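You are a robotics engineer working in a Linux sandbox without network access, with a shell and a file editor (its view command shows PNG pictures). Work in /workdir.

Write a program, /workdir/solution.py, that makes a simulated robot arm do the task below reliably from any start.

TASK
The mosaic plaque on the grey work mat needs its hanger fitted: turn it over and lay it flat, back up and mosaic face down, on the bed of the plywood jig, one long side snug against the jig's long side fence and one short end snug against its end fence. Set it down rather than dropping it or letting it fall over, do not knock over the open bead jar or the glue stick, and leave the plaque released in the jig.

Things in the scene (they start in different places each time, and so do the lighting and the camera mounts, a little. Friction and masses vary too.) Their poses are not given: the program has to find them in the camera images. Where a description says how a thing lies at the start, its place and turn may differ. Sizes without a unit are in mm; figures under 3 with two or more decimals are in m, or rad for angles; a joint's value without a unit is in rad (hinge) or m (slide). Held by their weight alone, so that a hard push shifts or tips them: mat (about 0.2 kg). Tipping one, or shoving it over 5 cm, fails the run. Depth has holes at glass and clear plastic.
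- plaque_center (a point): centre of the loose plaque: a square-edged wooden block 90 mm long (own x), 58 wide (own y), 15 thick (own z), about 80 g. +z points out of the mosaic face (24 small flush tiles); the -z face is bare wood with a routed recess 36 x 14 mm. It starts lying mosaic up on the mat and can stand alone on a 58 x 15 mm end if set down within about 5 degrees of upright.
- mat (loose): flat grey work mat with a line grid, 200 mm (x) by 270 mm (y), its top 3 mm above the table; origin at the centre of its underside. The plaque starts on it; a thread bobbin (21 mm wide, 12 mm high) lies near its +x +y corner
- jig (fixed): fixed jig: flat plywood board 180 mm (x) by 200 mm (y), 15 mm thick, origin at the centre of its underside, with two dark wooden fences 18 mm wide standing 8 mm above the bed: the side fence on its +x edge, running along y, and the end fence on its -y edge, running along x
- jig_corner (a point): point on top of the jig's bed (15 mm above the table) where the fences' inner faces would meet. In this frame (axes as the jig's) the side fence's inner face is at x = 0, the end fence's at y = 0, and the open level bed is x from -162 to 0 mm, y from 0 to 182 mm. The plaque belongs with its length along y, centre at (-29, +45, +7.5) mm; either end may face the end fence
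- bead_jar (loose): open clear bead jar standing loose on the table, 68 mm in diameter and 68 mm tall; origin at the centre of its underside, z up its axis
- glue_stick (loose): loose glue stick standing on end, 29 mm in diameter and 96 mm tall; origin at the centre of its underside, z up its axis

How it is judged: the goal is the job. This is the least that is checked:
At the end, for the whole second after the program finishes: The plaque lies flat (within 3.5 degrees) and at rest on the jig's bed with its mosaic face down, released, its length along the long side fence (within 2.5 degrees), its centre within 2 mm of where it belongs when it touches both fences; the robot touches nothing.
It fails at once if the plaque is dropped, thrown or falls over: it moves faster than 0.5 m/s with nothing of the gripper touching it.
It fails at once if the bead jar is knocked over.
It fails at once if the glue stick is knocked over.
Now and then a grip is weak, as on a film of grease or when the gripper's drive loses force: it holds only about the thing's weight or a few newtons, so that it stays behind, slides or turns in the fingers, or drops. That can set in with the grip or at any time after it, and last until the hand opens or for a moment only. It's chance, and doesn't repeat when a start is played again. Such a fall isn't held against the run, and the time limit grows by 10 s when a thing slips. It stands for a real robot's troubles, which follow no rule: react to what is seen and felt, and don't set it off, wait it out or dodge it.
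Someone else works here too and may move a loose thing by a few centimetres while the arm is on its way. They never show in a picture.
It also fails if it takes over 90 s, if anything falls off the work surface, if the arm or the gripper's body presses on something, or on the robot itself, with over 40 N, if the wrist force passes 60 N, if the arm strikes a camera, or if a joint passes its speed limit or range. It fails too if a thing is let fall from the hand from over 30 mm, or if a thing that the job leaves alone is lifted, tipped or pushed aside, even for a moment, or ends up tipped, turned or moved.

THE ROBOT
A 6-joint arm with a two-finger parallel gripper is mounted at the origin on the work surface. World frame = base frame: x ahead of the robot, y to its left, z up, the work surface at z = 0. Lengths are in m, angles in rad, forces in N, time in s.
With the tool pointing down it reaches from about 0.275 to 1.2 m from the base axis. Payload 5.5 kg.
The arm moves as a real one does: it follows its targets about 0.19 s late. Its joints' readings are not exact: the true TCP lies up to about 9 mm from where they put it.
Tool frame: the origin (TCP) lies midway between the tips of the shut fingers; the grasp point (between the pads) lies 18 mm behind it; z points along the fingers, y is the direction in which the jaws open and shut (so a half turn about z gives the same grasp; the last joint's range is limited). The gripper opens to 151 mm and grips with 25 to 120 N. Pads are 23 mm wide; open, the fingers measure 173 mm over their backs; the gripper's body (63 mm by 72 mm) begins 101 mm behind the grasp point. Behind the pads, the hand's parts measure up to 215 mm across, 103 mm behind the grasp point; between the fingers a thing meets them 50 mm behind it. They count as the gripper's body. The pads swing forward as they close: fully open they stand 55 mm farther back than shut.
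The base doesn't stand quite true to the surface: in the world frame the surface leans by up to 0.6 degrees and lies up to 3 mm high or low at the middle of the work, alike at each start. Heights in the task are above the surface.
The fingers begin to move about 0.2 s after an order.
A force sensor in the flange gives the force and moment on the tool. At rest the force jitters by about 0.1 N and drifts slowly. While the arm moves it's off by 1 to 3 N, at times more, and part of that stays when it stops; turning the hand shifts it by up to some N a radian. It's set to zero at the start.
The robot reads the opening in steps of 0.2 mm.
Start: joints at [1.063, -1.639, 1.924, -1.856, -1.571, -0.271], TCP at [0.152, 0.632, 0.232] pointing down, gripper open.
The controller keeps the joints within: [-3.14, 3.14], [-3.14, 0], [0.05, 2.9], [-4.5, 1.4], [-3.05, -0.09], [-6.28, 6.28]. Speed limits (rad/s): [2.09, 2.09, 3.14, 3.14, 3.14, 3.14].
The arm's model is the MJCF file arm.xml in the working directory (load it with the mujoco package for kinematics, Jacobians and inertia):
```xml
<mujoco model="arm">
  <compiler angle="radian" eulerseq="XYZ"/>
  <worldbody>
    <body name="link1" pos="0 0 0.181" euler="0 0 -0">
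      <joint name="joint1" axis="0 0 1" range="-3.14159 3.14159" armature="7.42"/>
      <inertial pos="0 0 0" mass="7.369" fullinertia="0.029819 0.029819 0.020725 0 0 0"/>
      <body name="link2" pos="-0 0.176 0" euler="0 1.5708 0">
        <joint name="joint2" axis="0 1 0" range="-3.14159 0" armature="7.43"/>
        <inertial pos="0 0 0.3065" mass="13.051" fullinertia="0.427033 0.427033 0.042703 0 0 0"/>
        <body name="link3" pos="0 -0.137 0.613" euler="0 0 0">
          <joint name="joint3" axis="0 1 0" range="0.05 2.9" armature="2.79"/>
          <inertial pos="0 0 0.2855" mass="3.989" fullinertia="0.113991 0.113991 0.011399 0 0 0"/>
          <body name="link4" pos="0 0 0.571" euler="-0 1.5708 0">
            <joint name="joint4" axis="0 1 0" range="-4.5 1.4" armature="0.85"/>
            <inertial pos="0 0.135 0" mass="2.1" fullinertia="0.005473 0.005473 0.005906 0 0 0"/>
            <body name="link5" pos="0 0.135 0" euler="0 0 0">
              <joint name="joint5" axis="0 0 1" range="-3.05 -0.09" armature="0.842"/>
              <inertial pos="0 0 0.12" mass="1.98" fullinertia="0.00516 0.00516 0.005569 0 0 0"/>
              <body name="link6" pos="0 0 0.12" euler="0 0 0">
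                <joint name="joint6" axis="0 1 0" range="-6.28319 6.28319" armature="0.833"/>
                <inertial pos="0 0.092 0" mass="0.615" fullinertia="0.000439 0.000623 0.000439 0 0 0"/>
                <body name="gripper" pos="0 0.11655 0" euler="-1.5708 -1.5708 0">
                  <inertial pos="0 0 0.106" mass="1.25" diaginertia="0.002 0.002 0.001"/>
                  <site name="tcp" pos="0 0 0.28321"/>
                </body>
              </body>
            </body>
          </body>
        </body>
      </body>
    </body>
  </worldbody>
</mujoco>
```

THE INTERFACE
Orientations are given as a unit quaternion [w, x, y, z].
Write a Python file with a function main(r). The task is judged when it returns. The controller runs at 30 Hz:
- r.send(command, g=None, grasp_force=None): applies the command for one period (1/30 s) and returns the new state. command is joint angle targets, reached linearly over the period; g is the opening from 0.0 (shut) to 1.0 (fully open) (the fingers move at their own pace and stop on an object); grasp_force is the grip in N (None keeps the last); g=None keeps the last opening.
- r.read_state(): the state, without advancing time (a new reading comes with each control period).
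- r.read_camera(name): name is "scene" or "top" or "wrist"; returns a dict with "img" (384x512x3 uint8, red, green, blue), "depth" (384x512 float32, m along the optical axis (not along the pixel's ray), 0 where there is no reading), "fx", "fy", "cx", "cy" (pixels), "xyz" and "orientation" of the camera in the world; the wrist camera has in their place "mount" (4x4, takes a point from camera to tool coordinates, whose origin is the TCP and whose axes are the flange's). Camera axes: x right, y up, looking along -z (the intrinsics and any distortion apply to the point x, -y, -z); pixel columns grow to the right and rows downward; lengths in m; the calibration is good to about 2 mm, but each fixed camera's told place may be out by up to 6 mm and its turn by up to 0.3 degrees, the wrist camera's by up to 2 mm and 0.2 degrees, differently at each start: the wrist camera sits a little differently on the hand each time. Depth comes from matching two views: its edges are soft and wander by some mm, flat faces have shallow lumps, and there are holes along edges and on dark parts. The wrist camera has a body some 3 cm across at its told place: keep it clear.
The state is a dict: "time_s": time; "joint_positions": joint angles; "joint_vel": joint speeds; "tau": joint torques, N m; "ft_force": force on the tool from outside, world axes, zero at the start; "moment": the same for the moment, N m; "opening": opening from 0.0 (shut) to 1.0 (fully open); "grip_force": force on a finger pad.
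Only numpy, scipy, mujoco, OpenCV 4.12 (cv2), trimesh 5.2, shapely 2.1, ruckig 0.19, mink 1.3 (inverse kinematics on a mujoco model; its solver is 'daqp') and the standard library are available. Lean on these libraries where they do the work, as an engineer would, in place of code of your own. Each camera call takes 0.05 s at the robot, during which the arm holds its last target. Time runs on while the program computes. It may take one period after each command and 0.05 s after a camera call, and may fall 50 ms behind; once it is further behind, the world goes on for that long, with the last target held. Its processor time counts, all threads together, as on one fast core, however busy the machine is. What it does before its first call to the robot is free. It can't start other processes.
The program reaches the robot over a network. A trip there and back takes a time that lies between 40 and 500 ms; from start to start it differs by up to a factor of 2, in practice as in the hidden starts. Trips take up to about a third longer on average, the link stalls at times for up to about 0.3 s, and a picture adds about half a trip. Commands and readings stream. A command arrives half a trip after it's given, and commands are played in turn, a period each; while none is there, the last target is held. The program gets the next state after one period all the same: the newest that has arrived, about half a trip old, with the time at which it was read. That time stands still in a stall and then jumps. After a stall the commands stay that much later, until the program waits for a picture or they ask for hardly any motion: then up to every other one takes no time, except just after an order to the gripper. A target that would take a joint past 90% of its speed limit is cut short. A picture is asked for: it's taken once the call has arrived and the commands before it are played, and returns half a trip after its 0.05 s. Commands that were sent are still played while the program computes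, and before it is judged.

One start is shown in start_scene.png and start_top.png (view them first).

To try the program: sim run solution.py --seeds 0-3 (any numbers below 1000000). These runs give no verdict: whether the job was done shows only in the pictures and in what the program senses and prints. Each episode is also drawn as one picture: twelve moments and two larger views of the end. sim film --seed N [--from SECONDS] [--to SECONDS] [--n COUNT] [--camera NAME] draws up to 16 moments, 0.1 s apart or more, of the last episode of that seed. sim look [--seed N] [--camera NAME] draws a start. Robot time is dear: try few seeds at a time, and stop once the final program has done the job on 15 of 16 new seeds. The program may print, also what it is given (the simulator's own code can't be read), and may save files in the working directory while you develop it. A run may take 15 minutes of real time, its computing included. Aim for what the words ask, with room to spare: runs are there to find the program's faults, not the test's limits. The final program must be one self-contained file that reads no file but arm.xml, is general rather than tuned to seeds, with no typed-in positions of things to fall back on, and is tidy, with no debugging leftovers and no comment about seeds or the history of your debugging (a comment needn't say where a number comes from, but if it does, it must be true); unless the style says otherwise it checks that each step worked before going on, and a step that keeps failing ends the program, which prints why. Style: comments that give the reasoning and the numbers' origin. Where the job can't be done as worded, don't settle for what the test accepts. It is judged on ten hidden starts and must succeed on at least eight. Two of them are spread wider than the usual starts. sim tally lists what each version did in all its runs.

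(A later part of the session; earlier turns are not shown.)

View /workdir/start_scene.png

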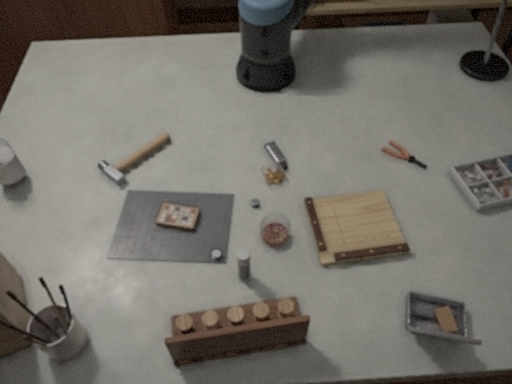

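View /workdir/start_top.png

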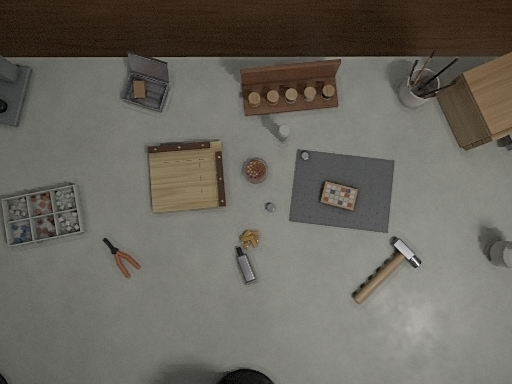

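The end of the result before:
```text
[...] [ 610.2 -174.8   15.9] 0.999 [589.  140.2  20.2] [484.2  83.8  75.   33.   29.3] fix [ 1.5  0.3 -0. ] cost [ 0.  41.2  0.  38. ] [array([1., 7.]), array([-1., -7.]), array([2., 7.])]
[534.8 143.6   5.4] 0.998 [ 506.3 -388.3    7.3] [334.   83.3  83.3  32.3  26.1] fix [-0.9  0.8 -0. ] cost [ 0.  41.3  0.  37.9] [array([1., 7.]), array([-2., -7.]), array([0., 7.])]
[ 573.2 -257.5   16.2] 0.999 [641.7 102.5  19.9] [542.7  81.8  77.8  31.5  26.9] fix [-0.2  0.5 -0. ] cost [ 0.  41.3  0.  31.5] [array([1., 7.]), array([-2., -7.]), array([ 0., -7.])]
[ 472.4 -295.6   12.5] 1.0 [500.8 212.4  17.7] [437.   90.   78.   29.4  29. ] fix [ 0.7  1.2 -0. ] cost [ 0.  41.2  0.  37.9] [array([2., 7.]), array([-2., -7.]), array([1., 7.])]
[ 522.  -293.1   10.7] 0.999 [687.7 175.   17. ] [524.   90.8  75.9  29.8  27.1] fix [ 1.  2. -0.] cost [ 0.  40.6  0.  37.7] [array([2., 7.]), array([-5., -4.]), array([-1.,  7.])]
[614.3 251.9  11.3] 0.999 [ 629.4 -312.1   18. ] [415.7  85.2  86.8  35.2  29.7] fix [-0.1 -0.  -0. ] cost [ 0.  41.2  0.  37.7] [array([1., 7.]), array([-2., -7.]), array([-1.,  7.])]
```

View /workdir/m.png

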